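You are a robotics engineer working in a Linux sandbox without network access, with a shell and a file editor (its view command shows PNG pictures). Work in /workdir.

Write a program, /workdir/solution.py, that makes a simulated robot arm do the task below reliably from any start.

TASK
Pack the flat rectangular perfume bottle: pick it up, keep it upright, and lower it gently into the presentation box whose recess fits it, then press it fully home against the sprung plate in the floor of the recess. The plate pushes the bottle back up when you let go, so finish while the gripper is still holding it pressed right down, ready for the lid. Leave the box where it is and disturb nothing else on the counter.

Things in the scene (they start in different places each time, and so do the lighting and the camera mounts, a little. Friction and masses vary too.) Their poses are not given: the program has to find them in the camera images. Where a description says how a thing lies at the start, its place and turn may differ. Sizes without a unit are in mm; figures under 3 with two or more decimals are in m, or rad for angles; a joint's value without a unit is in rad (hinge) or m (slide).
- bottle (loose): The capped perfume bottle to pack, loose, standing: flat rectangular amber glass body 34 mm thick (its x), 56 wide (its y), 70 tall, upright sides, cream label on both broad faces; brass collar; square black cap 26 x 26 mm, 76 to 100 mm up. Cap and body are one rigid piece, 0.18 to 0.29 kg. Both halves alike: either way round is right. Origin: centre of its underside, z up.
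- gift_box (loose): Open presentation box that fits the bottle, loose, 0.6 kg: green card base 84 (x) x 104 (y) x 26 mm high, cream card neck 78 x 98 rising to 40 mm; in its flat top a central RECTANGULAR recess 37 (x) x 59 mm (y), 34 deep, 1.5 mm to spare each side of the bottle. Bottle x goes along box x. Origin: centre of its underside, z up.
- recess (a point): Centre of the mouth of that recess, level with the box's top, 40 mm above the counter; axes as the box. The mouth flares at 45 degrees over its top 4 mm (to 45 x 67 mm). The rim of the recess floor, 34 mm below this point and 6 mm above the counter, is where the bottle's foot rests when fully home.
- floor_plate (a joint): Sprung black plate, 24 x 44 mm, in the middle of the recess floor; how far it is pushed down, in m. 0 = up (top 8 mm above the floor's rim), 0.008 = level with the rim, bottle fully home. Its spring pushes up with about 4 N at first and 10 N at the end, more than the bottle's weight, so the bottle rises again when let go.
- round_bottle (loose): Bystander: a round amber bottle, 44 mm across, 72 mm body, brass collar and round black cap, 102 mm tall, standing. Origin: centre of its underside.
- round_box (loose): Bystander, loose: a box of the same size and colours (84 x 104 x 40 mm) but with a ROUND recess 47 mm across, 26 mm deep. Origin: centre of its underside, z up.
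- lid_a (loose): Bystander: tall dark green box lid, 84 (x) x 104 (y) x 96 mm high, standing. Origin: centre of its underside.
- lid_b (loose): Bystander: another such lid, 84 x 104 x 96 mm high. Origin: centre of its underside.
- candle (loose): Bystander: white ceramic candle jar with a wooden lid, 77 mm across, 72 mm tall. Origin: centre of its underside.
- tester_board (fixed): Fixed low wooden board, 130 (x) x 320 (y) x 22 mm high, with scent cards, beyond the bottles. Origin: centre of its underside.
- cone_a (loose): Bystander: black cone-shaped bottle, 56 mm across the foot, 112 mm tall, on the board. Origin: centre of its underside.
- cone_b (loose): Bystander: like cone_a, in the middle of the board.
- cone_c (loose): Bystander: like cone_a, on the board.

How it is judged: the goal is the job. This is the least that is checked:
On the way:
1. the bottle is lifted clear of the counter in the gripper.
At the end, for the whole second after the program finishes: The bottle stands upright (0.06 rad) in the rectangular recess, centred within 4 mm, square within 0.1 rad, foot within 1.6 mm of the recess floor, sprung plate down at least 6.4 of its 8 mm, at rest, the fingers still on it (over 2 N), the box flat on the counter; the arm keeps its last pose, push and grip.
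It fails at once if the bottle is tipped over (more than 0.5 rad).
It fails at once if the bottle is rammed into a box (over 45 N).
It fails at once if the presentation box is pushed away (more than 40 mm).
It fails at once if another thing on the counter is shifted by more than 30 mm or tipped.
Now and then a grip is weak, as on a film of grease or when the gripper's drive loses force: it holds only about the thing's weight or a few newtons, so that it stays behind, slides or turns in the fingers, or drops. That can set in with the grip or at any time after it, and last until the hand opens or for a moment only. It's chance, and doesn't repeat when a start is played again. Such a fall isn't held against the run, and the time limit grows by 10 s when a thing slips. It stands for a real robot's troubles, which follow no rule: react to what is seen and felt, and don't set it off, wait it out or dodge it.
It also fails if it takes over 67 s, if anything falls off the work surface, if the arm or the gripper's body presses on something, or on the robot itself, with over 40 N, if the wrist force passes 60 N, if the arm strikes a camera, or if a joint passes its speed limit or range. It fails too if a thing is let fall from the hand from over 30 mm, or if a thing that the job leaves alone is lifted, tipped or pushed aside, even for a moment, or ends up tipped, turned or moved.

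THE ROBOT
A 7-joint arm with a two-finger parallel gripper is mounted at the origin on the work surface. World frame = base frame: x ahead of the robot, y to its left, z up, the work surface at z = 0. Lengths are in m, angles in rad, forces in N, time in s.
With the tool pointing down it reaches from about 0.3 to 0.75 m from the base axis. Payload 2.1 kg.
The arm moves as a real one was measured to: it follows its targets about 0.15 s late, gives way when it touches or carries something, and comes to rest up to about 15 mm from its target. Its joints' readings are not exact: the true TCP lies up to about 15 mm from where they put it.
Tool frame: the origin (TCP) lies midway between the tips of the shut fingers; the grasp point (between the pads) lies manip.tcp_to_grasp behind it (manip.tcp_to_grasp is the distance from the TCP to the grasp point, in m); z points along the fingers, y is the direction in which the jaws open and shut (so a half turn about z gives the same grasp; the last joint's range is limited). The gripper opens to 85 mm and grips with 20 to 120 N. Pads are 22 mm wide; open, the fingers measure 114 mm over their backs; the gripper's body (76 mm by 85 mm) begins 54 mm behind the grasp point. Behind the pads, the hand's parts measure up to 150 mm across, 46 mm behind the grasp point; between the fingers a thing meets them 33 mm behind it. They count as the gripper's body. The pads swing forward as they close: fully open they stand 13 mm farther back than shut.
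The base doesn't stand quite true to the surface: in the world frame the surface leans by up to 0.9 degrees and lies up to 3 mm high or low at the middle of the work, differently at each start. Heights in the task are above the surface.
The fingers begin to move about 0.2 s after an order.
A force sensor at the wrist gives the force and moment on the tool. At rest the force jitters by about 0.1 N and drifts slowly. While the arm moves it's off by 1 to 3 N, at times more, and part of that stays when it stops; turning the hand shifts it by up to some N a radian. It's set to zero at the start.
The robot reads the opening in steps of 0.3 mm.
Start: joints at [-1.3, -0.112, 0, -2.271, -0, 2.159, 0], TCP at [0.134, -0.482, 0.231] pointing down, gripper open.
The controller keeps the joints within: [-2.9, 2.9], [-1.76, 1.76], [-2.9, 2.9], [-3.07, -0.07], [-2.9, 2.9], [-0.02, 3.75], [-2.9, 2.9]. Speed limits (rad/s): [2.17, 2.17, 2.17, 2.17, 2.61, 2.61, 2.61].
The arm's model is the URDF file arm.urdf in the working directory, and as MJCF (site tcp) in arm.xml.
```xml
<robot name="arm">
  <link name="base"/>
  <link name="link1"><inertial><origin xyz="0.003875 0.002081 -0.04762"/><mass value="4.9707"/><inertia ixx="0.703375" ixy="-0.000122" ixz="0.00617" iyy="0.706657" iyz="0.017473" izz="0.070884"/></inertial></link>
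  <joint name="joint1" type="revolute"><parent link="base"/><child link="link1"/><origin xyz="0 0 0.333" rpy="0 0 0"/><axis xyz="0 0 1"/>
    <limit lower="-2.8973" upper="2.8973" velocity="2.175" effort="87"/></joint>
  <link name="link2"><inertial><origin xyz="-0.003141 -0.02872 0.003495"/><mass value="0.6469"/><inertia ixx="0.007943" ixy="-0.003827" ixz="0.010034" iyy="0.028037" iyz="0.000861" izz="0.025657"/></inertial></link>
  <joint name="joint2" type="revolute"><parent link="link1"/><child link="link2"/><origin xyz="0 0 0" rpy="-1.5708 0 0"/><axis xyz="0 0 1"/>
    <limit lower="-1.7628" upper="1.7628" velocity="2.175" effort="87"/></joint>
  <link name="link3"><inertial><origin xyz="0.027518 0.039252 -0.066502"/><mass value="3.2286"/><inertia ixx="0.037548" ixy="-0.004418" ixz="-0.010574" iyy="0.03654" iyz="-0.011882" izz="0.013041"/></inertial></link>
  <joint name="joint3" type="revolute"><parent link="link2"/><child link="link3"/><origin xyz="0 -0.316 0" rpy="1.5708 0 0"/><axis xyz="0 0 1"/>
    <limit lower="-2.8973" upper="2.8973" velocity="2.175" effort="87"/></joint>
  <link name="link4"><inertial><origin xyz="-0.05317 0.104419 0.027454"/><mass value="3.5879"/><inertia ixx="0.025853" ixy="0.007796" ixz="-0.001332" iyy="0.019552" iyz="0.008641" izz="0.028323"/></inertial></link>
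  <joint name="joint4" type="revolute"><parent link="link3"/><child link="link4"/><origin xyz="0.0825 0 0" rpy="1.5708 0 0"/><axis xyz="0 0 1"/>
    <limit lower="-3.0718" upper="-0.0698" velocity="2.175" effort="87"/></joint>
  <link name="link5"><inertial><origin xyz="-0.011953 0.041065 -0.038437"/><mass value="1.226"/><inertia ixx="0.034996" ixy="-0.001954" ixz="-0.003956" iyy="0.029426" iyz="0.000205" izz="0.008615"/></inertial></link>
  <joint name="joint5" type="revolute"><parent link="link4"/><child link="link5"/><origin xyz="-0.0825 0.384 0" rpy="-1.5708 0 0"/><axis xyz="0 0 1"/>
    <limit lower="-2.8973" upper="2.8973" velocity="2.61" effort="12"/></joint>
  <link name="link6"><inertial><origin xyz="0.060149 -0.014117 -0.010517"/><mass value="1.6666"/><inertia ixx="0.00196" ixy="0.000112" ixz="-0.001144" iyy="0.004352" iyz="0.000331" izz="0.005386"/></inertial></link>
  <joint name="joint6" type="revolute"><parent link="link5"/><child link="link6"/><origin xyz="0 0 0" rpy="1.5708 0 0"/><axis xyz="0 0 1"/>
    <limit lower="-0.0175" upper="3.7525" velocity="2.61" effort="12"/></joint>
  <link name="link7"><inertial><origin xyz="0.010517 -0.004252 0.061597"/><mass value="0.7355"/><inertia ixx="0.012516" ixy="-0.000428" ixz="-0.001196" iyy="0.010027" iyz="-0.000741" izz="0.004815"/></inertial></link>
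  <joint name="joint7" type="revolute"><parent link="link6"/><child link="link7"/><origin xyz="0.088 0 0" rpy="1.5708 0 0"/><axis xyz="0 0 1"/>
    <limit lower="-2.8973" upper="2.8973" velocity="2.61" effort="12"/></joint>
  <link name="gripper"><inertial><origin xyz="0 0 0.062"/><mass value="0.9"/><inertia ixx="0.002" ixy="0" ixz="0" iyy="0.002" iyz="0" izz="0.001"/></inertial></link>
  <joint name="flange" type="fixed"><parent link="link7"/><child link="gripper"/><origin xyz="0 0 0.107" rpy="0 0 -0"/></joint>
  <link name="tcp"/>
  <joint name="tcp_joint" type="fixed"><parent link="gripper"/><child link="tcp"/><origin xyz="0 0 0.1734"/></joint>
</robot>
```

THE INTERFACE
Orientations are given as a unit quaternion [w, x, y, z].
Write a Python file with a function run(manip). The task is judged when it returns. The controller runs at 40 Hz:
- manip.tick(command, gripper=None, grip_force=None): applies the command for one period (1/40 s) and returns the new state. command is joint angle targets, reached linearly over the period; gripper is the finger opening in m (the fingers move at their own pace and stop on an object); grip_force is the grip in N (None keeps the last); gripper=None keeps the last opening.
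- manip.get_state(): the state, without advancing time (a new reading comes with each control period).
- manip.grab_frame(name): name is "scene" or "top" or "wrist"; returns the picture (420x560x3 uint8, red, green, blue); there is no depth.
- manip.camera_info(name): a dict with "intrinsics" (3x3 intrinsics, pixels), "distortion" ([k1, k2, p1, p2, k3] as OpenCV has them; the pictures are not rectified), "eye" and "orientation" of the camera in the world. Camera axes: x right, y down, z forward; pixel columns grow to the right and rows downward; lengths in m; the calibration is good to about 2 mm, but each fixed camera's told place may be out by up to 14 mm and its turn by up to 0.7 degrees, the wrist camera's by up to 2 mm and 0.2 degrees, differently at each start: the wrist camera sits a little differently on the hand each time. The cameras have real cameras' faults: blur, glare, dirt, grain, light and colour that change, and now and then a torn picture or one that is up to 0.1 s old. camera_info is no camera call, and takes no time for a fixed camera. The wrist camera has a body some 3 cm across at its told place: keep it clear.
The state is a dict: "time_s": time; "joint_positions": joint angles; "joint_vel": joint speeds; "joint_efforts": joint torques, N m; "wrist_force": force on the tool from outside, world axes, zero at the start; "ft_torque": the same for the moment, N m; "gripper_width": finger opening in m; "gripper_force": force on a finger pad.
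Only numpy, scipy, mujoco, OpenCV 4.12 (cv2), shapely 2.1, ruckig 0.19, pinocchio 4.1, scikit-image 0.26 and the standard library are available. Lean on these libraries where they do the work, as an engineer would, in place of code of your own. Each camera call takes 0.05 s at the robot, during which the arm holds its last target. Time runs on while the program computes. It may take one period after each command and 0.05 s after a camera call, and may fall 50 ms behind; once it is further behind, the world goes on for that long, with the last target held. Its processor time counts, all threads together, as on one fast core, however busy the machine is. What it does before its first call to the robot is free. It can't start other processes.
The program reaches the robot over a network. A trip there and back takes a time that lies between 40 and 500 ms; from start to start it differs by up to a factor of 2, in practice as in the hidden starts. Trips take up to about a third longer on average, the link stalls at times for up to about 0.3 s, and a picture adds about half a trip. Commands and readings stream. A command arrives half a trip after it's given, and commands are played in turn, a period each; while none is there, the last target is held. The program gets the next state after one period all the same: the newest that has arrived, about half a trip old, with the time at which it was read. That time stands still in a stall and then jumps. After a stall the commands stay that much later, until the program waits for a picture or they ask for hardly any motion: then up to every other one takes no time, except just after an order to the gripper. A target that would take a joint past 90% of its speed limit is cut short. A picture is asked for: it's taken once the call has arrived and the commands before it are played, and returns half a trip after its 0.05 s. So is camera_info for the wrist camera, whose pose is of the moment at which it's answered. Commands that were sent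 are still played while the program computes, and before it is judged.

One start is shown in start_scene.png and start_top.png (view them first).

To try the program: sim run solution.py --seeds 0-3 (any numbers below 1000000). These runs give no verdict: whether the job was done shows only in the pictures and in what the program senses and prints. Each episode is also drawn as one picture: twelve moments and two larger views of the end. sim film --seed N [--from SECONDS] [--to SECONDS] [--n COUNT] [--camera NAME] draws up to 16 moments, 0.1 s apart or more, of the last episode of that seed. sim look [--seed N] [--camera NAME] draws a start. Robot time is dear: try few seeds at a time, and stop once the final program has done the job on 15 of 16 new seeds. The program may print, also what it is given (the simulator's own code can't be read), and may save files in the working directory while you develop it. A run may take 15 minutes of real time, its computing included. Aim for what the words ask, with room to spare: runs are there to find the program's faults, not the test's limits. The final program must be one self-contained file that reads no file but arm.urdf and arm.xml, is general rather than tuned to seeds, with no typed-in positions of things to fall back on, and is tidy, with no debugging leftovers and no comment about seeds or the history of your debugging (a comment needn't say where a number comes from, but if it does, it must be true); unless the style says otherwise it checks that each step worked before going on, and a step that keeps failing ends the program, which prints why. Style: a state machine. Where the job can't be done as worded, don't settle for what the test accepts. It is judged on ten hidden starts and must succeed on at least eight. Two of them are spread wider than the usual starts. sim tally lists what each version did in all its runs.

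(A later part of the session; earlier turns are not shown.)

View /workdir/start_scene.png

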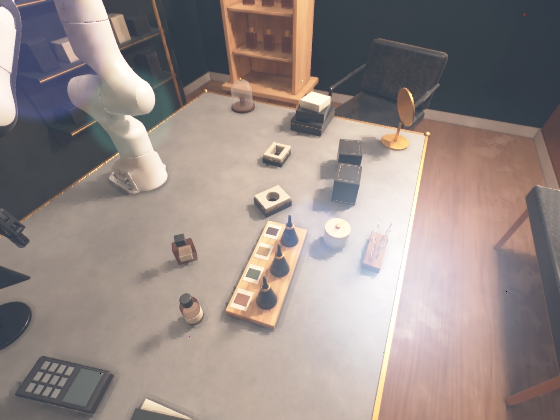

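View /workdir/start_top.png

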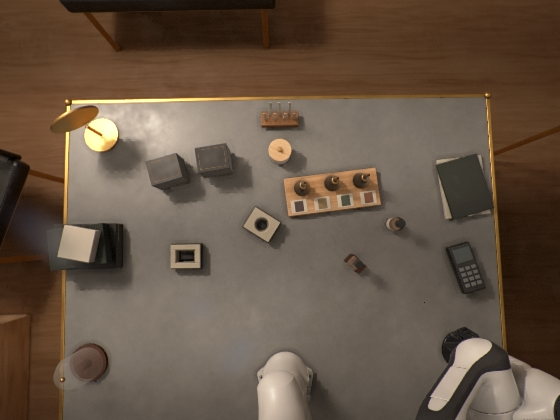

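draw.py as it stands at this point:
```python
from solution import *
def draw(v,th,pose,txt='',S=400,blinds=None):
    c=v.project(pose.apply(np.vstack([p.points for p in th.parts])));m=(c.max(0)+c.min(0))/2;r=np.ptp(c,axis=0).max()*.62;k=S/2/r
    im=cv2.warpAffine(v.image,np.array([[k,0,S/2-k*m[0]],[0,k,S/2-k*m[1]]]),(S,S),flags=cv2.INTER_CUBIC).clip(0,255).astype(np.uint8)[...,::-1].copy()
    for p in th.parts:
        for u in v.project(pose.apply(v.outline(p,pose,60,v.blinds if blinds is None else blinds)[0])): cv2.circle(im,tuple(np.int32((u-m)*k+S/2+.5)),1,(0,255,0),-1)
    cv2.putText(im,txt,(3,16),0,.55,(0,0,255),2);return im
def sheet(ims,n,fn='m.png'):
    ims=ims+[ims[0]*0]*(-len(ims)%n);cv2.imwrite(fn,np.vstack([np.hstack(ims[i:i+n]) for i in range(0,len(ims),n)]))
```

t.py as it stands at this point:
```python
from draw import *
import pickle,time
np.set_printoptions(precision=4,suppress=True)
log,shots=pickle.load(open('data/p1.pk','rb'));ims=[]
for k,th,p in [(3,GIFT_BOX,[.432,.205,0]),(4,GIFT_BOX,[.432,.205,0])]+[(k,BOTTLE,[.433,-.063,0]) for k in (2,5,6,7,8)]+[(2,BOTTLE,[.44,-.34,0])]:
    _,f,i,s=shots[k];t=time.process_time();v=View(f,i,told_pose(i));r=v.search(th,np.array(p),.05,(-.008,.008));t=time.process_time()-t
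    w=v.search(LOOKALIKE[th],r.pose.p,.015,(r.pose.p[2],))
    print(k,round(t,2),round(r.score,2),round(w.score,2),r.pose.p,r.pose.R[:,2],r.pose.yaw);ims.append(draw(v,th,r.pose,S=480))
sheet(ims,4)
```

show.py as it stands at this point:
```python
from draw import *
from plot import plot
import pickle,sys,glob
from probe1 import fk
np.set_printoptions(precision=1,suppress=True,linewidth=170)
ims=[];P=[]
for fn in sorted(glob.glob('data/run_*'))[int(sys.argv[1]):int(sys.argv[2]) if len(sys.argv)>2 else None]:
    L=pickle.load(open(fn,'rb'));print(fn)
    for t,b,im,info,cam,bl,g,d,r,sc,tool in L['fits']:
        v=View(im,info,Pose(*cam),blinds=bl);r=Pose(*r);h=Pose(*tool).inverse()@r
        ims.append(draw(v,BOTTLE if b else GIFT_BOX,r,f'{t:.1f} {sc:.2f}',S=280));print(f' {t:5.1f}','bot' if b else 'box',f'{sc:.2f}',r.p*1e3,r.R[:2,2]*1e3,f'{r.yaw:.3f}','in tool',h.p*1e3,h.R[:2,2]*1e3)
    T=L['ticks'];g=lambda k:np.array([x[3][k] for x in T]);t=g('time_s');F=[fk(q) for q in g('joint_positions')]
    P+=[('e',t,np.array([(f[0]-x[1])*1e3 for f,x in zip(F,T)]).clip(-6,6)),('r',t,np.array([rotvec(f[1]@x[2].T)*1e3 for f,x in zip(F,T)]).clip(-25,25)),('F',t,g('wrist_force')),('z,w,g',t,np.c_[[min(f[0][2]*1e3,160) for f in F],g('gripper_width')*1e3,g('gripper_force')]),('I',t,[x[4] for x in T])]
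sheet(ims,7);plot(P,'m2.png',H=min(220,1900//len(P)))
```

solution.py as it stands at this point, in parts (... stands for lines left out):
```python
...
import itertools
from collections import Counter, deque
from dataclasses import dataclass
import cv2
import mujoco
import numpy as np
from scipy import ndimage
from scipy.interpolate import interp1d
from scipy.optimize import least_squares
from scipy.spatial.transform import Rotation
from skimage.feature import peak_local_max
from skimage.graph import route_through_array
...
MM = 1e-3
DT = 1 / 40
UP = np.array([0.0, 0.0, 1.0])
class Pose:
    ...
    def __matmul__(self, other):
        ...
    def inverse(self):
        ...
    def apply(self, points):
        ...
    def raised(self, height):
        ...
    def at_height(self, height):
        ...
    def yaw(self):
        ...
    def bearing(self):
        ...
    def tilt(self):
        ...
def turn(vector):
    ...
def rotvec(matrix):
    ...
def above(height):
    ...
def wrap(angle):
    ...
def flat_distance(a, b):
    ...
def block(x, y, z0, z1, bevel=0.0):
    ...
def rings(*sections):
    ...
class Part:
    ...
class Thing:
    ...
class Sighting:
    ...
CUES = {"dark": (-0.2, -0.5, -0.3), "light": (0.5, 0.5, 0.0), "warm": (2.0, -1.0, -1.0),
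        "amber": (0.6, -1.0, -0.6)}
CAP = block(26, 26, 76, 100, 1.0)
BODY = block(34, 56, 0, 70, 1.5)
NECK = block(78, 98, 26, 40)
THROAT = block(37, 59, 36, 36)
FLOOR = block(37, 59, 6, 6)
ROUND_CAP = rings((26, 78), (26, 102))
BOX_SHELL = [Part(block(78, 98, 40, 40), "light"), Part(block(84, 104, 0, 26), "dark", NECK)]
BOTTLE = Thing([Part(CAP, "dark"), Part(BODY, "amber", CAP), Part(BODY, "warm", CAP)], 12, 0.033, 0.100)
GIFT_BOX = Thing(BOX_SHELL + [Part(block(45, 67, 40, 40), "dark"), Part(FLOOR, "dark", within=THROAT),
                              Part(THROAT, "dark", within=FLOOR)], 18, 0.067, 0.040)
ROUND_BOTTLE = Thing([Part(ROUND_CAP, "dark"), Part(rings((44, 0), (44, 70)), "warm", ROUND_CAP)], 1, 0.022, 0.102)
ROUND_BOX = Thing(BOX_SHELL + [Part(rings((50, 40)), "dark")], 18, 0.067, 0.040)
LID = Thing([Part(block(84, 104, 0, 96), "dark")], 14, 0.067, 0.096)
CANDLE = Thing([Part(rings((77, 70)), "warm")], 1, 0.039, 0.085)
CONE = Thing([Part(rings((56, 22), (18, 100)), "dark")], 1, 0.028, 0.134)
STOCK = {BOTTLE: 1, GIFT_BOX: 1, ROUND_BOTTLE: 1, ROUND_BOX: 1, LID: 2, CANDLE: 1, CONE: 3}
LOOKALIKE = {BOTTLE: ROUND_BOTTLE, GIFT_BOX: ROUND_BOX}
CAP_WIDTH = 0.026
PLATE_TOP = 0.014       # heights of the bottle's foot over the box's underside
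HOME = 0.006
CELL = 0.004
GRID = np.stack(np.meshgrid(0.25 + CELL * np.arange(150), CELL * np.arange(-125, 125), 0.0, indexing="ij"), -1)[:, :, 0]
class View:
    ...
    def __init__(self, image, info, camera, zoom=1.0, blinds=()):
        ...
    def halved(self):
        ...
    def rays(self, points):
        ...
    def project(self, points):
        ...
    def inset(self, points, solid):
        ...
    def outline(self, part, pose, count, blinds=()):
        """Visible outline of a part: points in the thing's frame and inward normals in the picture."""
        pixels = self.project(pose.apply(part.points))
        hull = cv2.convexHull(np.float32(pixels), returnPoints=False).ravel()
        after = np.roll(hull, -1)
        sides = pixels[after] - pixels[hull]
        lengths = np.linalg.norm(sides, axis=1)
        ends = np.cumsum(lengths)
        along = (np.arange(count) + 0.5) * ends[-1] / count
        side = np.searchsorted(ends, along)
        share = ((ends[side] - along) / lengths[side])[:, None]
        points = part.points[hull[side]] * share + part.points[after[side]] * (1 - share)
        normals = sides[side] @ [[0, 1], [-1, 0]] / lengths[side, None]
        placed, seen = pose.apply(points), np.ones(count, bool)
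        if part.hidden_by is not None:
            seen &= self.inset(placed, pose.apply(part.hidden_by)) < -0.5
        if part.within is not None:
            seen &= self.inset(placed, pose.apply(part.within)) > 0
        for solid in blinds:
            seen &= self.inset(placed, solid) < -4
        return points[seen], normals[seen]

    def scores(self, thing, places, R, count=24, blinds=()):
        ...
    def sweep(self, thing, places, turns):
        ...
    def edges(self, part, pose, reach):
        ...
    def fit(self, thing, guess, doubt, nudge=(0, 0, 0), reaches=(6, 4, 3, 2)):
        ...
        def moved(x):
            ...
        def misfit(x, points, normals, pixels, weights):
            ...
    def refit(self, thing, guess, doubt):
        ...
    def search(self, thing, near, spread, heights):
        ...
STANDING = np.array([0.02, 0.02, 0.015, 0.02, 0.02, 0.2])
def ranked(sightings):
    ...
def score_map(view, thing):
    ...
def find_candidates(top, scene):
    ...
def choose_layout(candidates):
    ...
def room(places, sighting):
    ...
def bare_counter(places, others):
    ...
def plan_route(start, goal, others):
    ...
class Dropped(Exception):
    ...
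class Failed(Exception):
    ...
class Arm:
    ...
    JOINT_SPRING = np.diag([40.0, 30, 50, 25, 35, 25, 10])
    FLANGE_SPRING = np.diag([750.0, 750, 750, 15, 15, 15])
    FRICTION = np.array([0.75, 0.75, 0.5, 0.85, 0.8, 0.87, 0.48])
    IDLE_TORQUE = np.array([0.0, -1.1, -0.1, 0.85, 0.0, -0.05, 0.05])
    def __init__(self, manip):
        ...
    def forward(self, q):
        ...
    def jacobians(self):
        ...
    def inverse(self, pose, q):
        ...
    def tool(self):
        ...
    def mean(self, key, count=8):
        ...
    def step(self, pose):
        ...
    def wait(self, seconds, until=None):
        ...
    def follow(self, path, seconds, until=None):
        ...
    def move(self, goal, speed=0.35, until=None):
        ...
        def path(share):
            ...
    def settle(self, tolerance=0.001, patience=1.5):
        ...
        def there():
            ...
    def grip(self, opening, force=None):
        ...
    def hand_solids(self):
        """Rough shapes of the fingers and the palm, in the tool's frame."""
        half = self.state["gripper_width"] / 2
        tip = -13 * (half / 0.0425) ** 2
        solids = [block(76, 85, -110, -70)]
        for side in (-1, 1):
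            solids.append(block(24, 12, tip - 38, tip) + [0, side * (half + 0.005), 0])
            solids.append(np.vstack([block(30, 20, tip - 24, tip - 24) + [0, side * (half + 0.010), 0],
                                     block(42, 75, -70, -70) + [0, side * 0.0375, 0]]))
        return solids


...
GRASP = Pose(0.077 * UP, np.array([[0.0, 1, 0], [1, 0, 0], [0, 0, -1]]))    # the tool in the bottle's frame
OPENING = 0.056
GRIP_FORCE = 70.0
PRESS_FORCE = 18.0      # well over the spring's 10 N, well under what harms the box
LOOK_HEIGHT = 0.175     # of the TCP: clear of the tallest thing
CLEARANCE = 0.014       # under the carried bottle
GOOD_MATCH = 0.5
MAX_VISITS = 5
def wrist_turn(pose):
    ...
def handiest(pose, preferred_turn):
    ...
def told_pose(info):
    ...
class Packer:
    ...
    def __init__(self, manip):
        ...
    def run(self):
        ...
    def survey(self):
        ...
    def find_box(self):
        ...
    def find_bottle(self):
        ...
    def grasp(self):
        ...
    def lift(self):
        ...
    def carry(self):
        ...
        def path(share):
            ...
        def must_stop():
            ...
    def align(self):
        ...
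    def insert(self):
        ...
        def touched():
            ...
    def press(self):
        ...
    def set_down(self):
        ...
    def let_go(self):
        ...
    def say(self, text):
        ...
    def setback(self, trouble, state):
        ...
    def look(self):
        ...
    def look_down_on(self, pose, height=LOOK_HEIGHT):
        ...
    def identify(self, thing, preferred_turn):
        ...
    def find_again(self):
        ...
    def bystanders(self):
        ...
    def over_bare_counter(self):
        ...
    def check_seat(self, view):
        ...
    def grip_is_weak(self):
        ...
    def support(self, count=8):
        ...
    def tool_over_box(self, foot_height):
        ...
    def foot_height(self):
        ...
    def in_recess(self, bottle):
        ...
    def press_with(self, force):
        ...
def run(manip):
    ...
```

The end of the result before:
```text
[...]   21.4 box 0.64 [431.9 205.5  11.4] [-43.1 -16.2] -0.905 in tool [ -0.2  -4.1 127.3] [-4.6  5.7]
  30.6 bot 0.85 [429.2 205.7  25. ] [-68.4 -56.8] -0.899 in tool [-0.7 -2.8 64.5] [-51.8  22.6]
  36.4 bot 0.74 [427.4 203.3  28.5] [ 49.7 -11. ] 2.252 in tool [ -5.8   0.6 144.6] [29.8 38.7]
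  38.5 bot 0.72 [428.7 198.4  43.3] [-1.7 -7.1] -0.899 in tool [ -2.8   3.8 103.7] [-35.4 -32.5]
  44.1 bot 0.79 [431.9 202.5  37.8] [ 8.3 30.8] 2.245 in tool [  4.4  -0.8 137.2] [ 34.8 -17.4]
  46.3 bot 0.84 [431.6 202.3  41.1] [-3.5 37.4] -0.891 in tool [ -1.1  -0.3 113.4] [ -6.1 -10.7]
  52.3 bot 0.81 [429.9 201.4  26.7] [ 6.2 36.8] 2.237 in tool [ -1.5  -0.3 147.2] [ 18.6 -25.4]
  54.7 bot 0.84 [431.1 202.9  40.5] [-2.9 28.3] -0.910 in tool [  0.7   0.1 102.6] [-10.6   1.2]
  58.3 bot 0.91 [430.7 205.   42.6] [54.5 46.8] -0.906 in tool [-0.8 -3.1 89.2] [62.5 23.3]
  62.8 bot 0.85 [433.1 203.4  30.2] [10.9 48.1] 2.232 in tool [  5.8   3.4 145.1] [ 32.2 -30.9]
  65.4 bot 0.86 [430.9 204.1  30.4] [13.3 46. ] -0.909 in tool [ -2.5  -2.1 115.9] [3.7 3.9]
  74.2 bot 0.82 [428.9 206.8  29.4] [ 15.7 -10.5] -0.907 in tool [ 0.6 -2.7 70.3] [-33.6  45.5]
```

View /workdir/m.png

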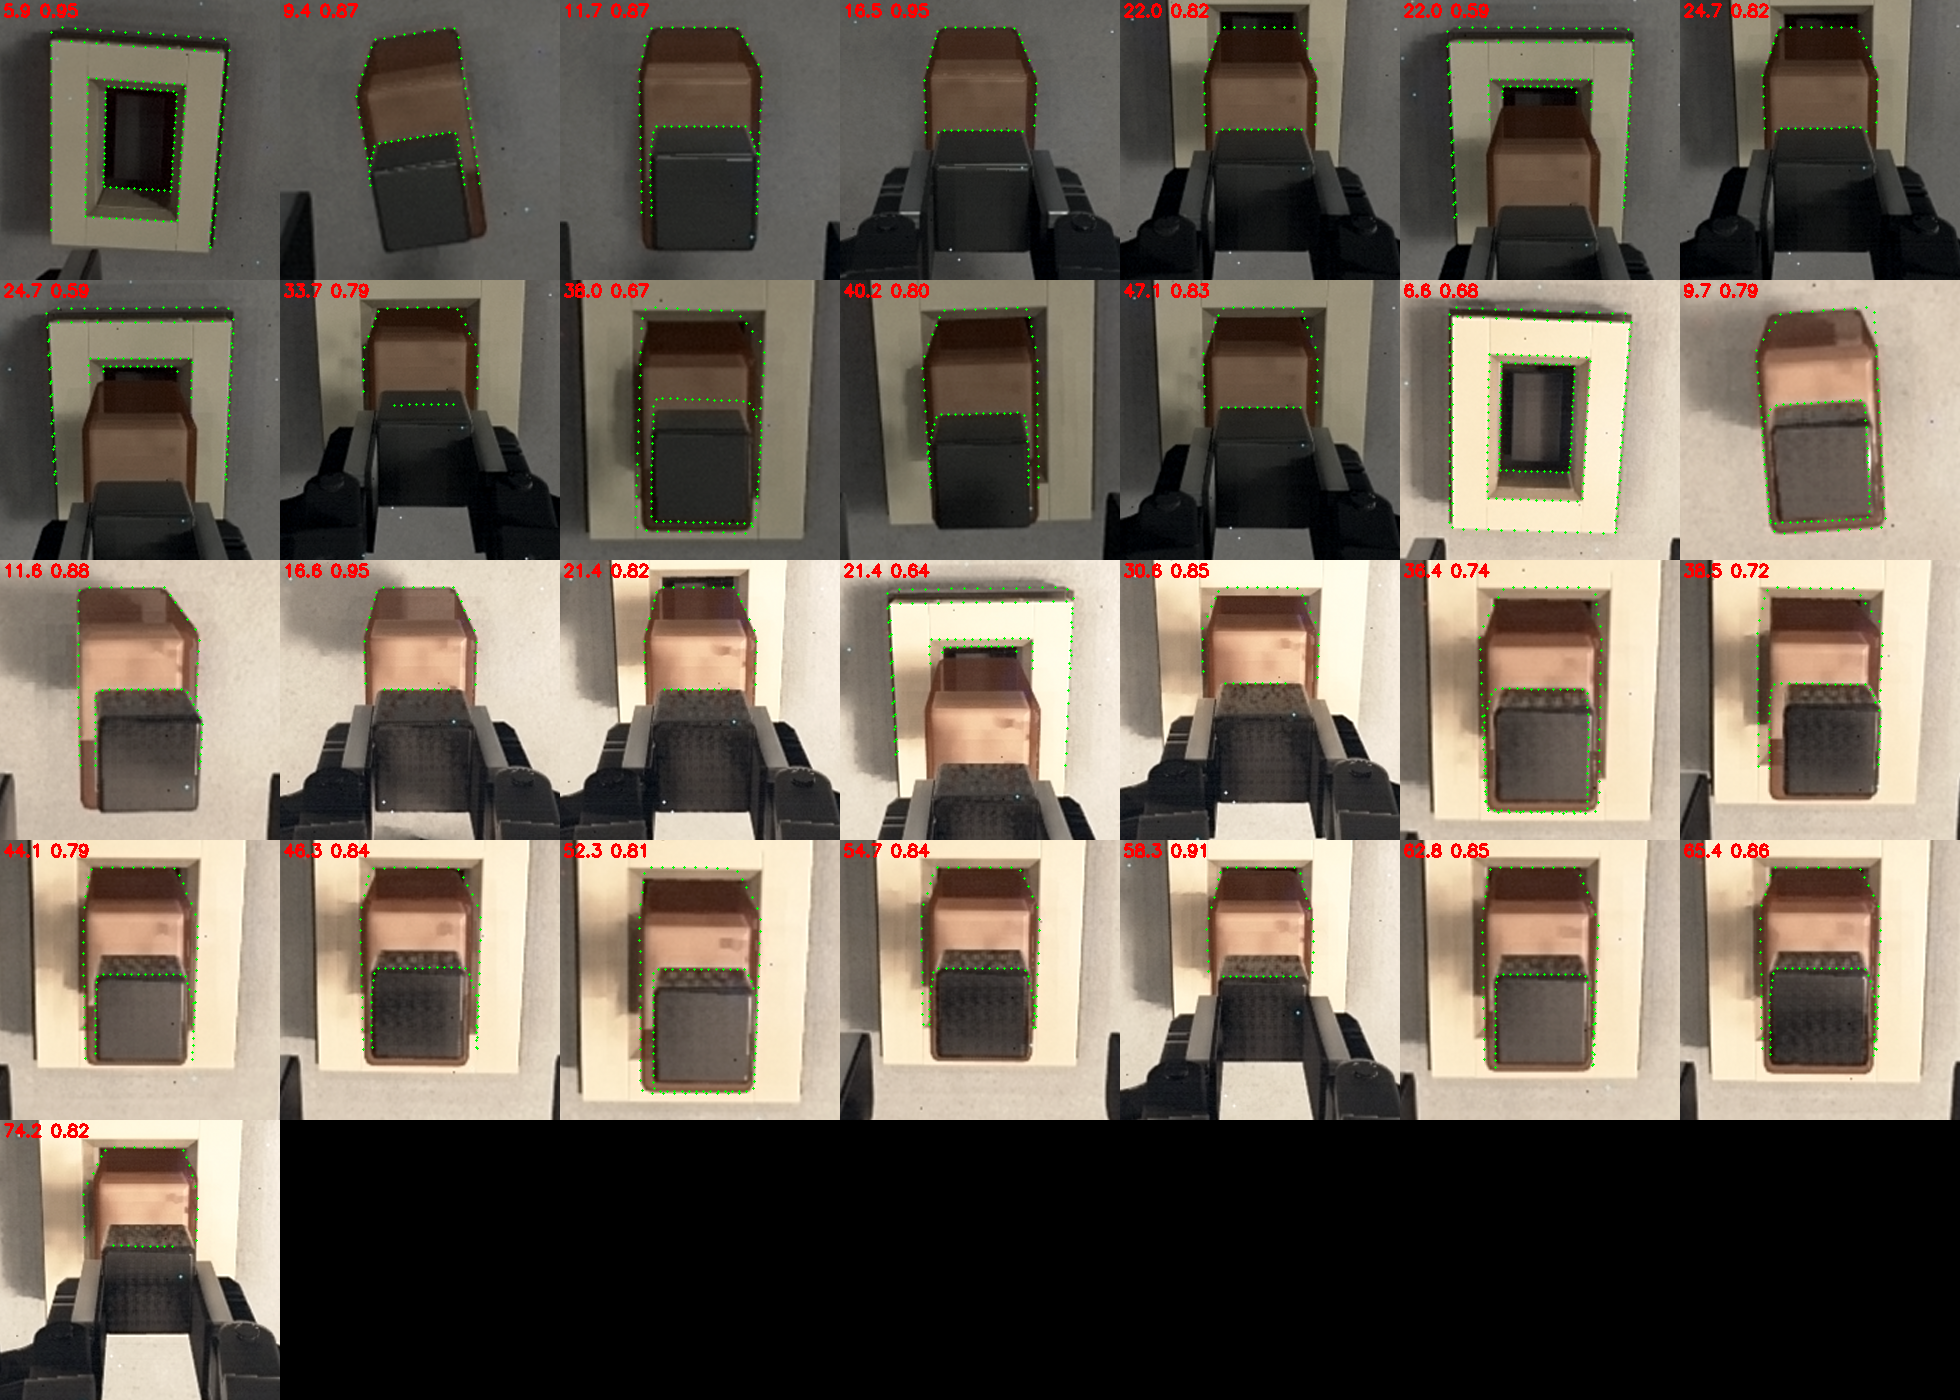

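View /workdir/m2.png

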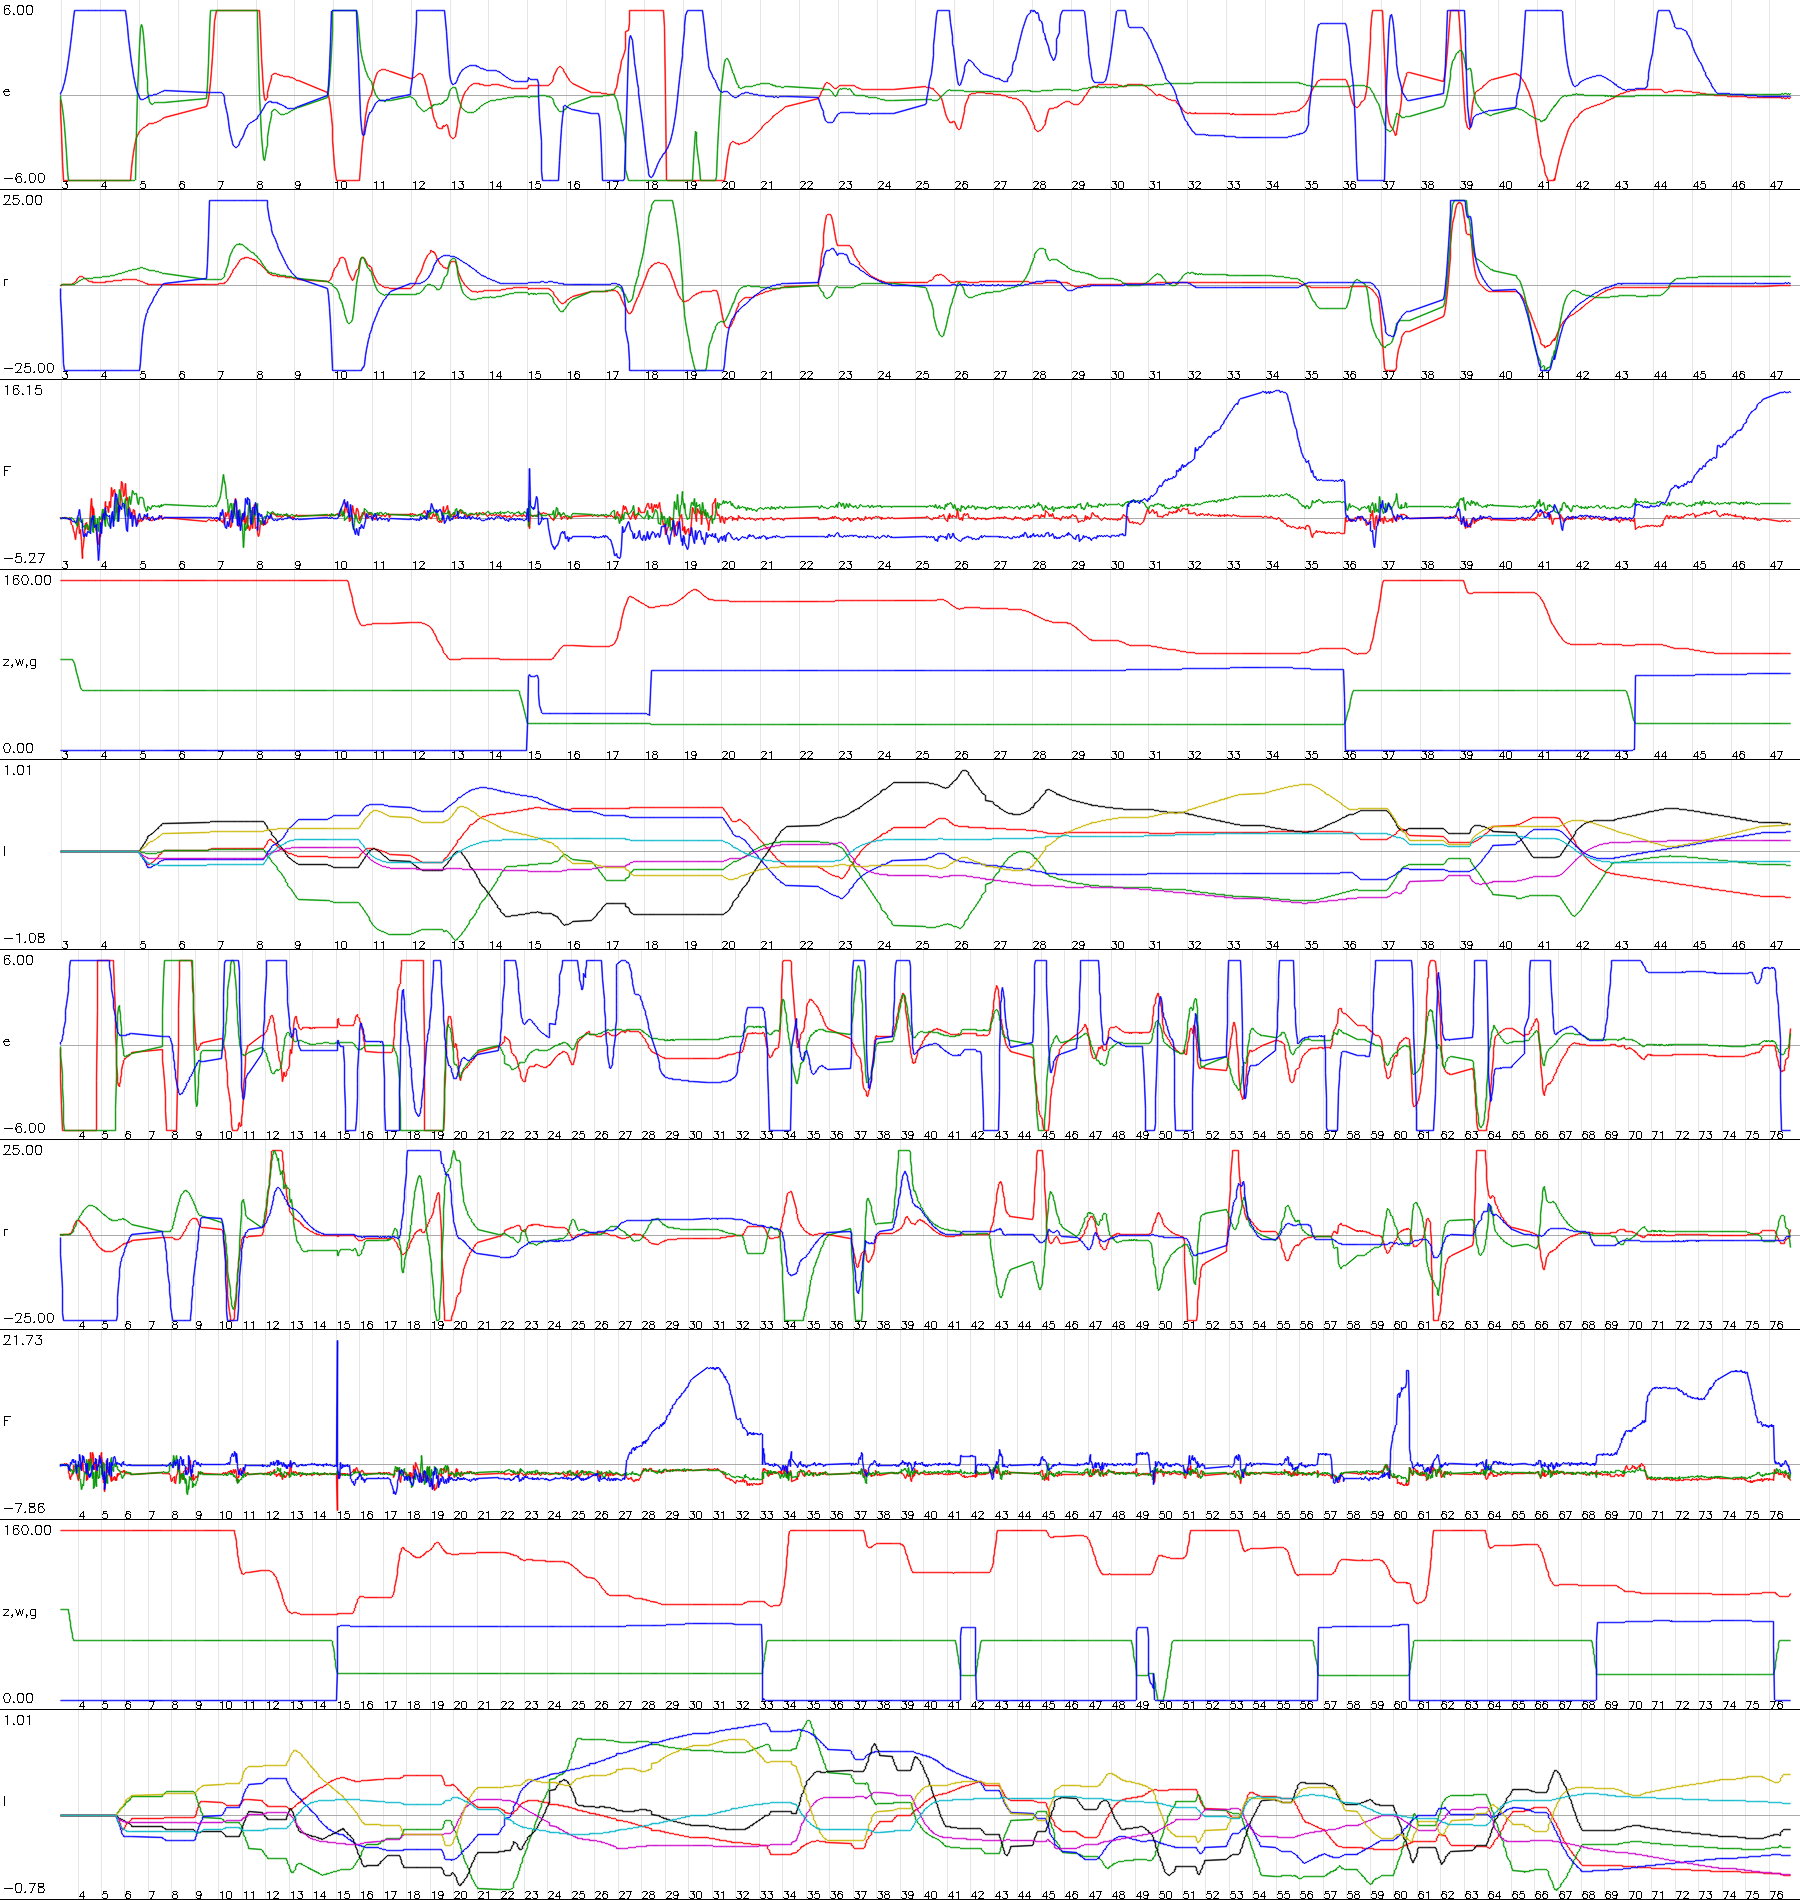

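```bash
cd /workdir; python3 - <<'E'
s=open('solution.py').read()
a=s.index("        solids = [block(76, 85");b=s.index("        return solids")
s=s[:a]+'''        solids = [block(40, 85, -90, -70)]
        for side in (-1, 1):
            solids.append(block(22, 8, tip - 38, tip) + [0, side * (half + 0.004), 0])
            solids.append(np.vstack([block(28, 18, tip - 30, tip - 30) + [0, side * (half + 0.010), 0],
                                     block(38, 60, -70, -70) + [0, side * 0.042, 0]]))
'''+s[b:]
s=s.replace("solid) < -4","solid) < -3")
open('solution.py','w').write(s)
E
cat > t.py <<'E'
from draw import *
import pickle,glob,types
np.set_printoptions(precision=2,suppress=True,linewidth=170)
ims=[]
for fn in sorted(glob.glob('data/run_*')):
  L=pickle.load(open(fn,'rb'))
  for k in (0,2,3):
    t,b,im,info,cam,bl,g,d,r,sc,tool=L['fits'][k];w=[x[3]['gripper_width'] for x in L['ticks'] if x[3]['time_s']<t][-1];print('w',w)
    bl=[Pose(*tool).apply(s) for s in Arm.hand_solids(types.SimpleNamespace(state=dict(gripper_width=w)))]
    v=View(im,info,Pose(*cam),blinds=bl);o=v.image.clip(0,255).astype(np.uint8)[...,::-1].copy()
    for s in bl: cv2.polylines(o,[cv2.convexHull(np.int32(v.project(s)))],True,(0,255,0))
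    ims.append(o);r=Pose(*r)
    for p in (BOTTLE if b else GIFT_BOX).parts:
        P,N,U,W=v.edges(p,r,2);gap=np.sum((U-v.project(r.apply(P)))*N,1);s=''
        for n,dv in (('top',(0,1)),('bot',(0,-1)),('L',(1,0)),('R',(-1,0))):
            m=(N@dv>.8)&(W>.3)
            if m.sum()>2: s+=f' {n} {np.median(gap[m]):+.2f}({m.sum()})'
        print(k,p.cue,s)
  T=L['ticks'];print(np.array([np.r_[x[3]['time_s'],x[3]['wrist_force'],x[3]['ft_torque']*10,x[3]['gripper_force'],x[3]['gripper_width']*1e3] for x in T if 26<x[3]['time_s']<34])[::20])
t,b,im,info,cam,bl,g,d,r,sc,tool=L['fits'][1];v=View(im,info,Pose(*cam));f=v.fit(BOTTLE,Pose(*L['fits'][2][8]),STANDING,reaches=(3,2,2));print(f.score,f.pose.p*1e3,f.pose.R[:,2]*1e3)
sheet(ims,3)
E
python3 t.py
```

View /workdir/m.png

View /workdir/pics/film_5_1.png

```text
w 0.05588
0 light  top -0.62(19) bot +0.31(12) L -0.12(22) R +0.00(22)
0 dark  top -0.12(18) R +0.12(23)
0 dark  top +0.13(17) bot +0.13(15) L +0.12(24) R +0.00(24)
0 dark  bot -0.25(16) L +0.06(22)
0 dark  top +0.50(14) R +0.13(20)
w 0.05588
2 dark  top -0.06(16) bot +1.13(18) L +0.13(21) R -0.19(20)
2 amber  top -0.12(10) L -0.12(27) R +0.00(15)
2 warm  top +0.06(10) L -0.25(27) R +0.44(14)
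w 0.0254
3 dark  top -0.12(15) bot +0.75(17)
3 amber  top -0.12(10) L -0.12(14) R -0.13(15)
3 warm  top +0.63(10) L +0.31(14) R +0.13(15)
[[26.03  0.04  0.95 -2.6  -0.52 -0.39  0.29 75.11 24.38]
 [26.53 -0.22  1.07 -2.68 -0.38 -0.73  0.17 75.11 24.38]
 [27.03 -0.05  1.5  -2.3  -0.34 -0.78  0.17 75.11 24.38]
 [27.52 -0.13  1.24 -2.37 -0.39 -0.82  0.25 75.11 24.38]
 [28.03  0.31  1.7  -2.21 -0.36 -1.06  0.25 75.11 24.38]
 [28.54  0.25  0.87 -2.24 -0.24 -1.39  0.3  75.15 24.38]
 [29.04  0.42  1.52 -2.33 -0.36 -0.95  0.26 75.11 24.38]
 [29.53  0.43  1.39 -2.67 -0.28 -1.18  0.18 75.1  24.38]
 [30.04 -0.04  1.73 -2.2   0.77 -0.13  0.24 75.05 24.38]
 [30.54 -0.59  2.09  2.22  0.78  3.28  0.42 75.68 24.38]
 [31.04  0.65  1.59  2.69 -0.48 -1.95  0.29 75.81 24.38]
 [31.54  0.78  1.27  4.91 -1.61 -1.27  0.32 76.09 24.38]
 [32.02  0.99  1.59  6.87 -1.39 -2.98  0.42 76.35 24.38]
 [32.54  0.53  2.1  10.26  0.24 -0.15  0.18 76.68 24.38]
 [33.03  0.4   2.38 12.77  1.58  0.84  0.03 77.12 24.38]]
w 0.05588
0 light  top -0.37(19) bot +0.00(17) L +0.00(22) R -0.13(22)
0 dark  top +0.50(19) L -0.50(22) R -1.31(22)
0 dark  top +0.25(17) bot +0.25(15) L +0.06(24) R +0.13(24)
0 dark  bot +0.25(15) L +0.12(23) R +0.00(23)
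0 dark  top +0.25(14)
w 0.05588
2 dark  top +0.00(16) bot +0.13(17) L +0.75(22) R +0.00(22)
2 amber  top +0.00(11) L -0.13(27) R -0.25(16)
2 warm  top +0.63(11) L +0.12(27) R +0.12(15)
w 0.024892
3 dark  top -0.13(15)
3 amber  top -0.13(10) L +0.00(13) R -0.06(14)
3 warm  top -0.25(10) L +0.00(13) R +0.00(14)
[[26.02 -1.77 -1.56 -1.73 -1.32  0.87  0.17 69.48 24.89]
 [26.52 -1.83 -1.13 -2.5  -1.84  1.36  0.16 69.48 24.89]
 [26.92 -1.46 -1.39 -2.44 -1.17  0.51  0.15 69.47 24.89]
 [27.49 -2.3  -1.44  2.16 -2.77  4.69  0.09 70.02 24.89]
 [28.02 -0.98 -1.18  3.51 -1.45 -0.27  0.24 70.22 24.89]
 [28.42 -0.98 -0.94  5.61 -0.48 -1.08  0.22 70.39 24.89]
 [29.02 -0.81 -0.85  7.65 -0.99  0.31  0.19 70.57 24.89]
 [29.52 -1.   -0.8  11.45 -1.22  1.17  0.18 71.3  24.89]
 [30.   -0.97 -0.92 13.95 -1.24  1.71  0.23 71.7  24.89]
 [31.12 -0.76 -1.06 16.65 -1.57  1.94  0.19 72.08 24.89]
 [31.57 -2.12 -1.69 15.06 -3.35  5.68  0.26 71.84 24.89]
 [32.11 -2.83 -2.11  7.94 -4.9   7.48  0.2  71.05 24.89]
 [32.6  -3.48 -2.48  5.4  -5.31  8.57  0.17 70.71 24.89]
 [33.12 -3.24 -2.45  5.31 -5.82  7.95 -0.01 40.22 25.4 ]
 [33.62 -1.27 -1.19 -0.21 -1.33  0.58  0.31  0.   55.88]]
0.6772239208221436 [438.4  -68.83   6.43] [-67.4   48.23 996.56]
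```

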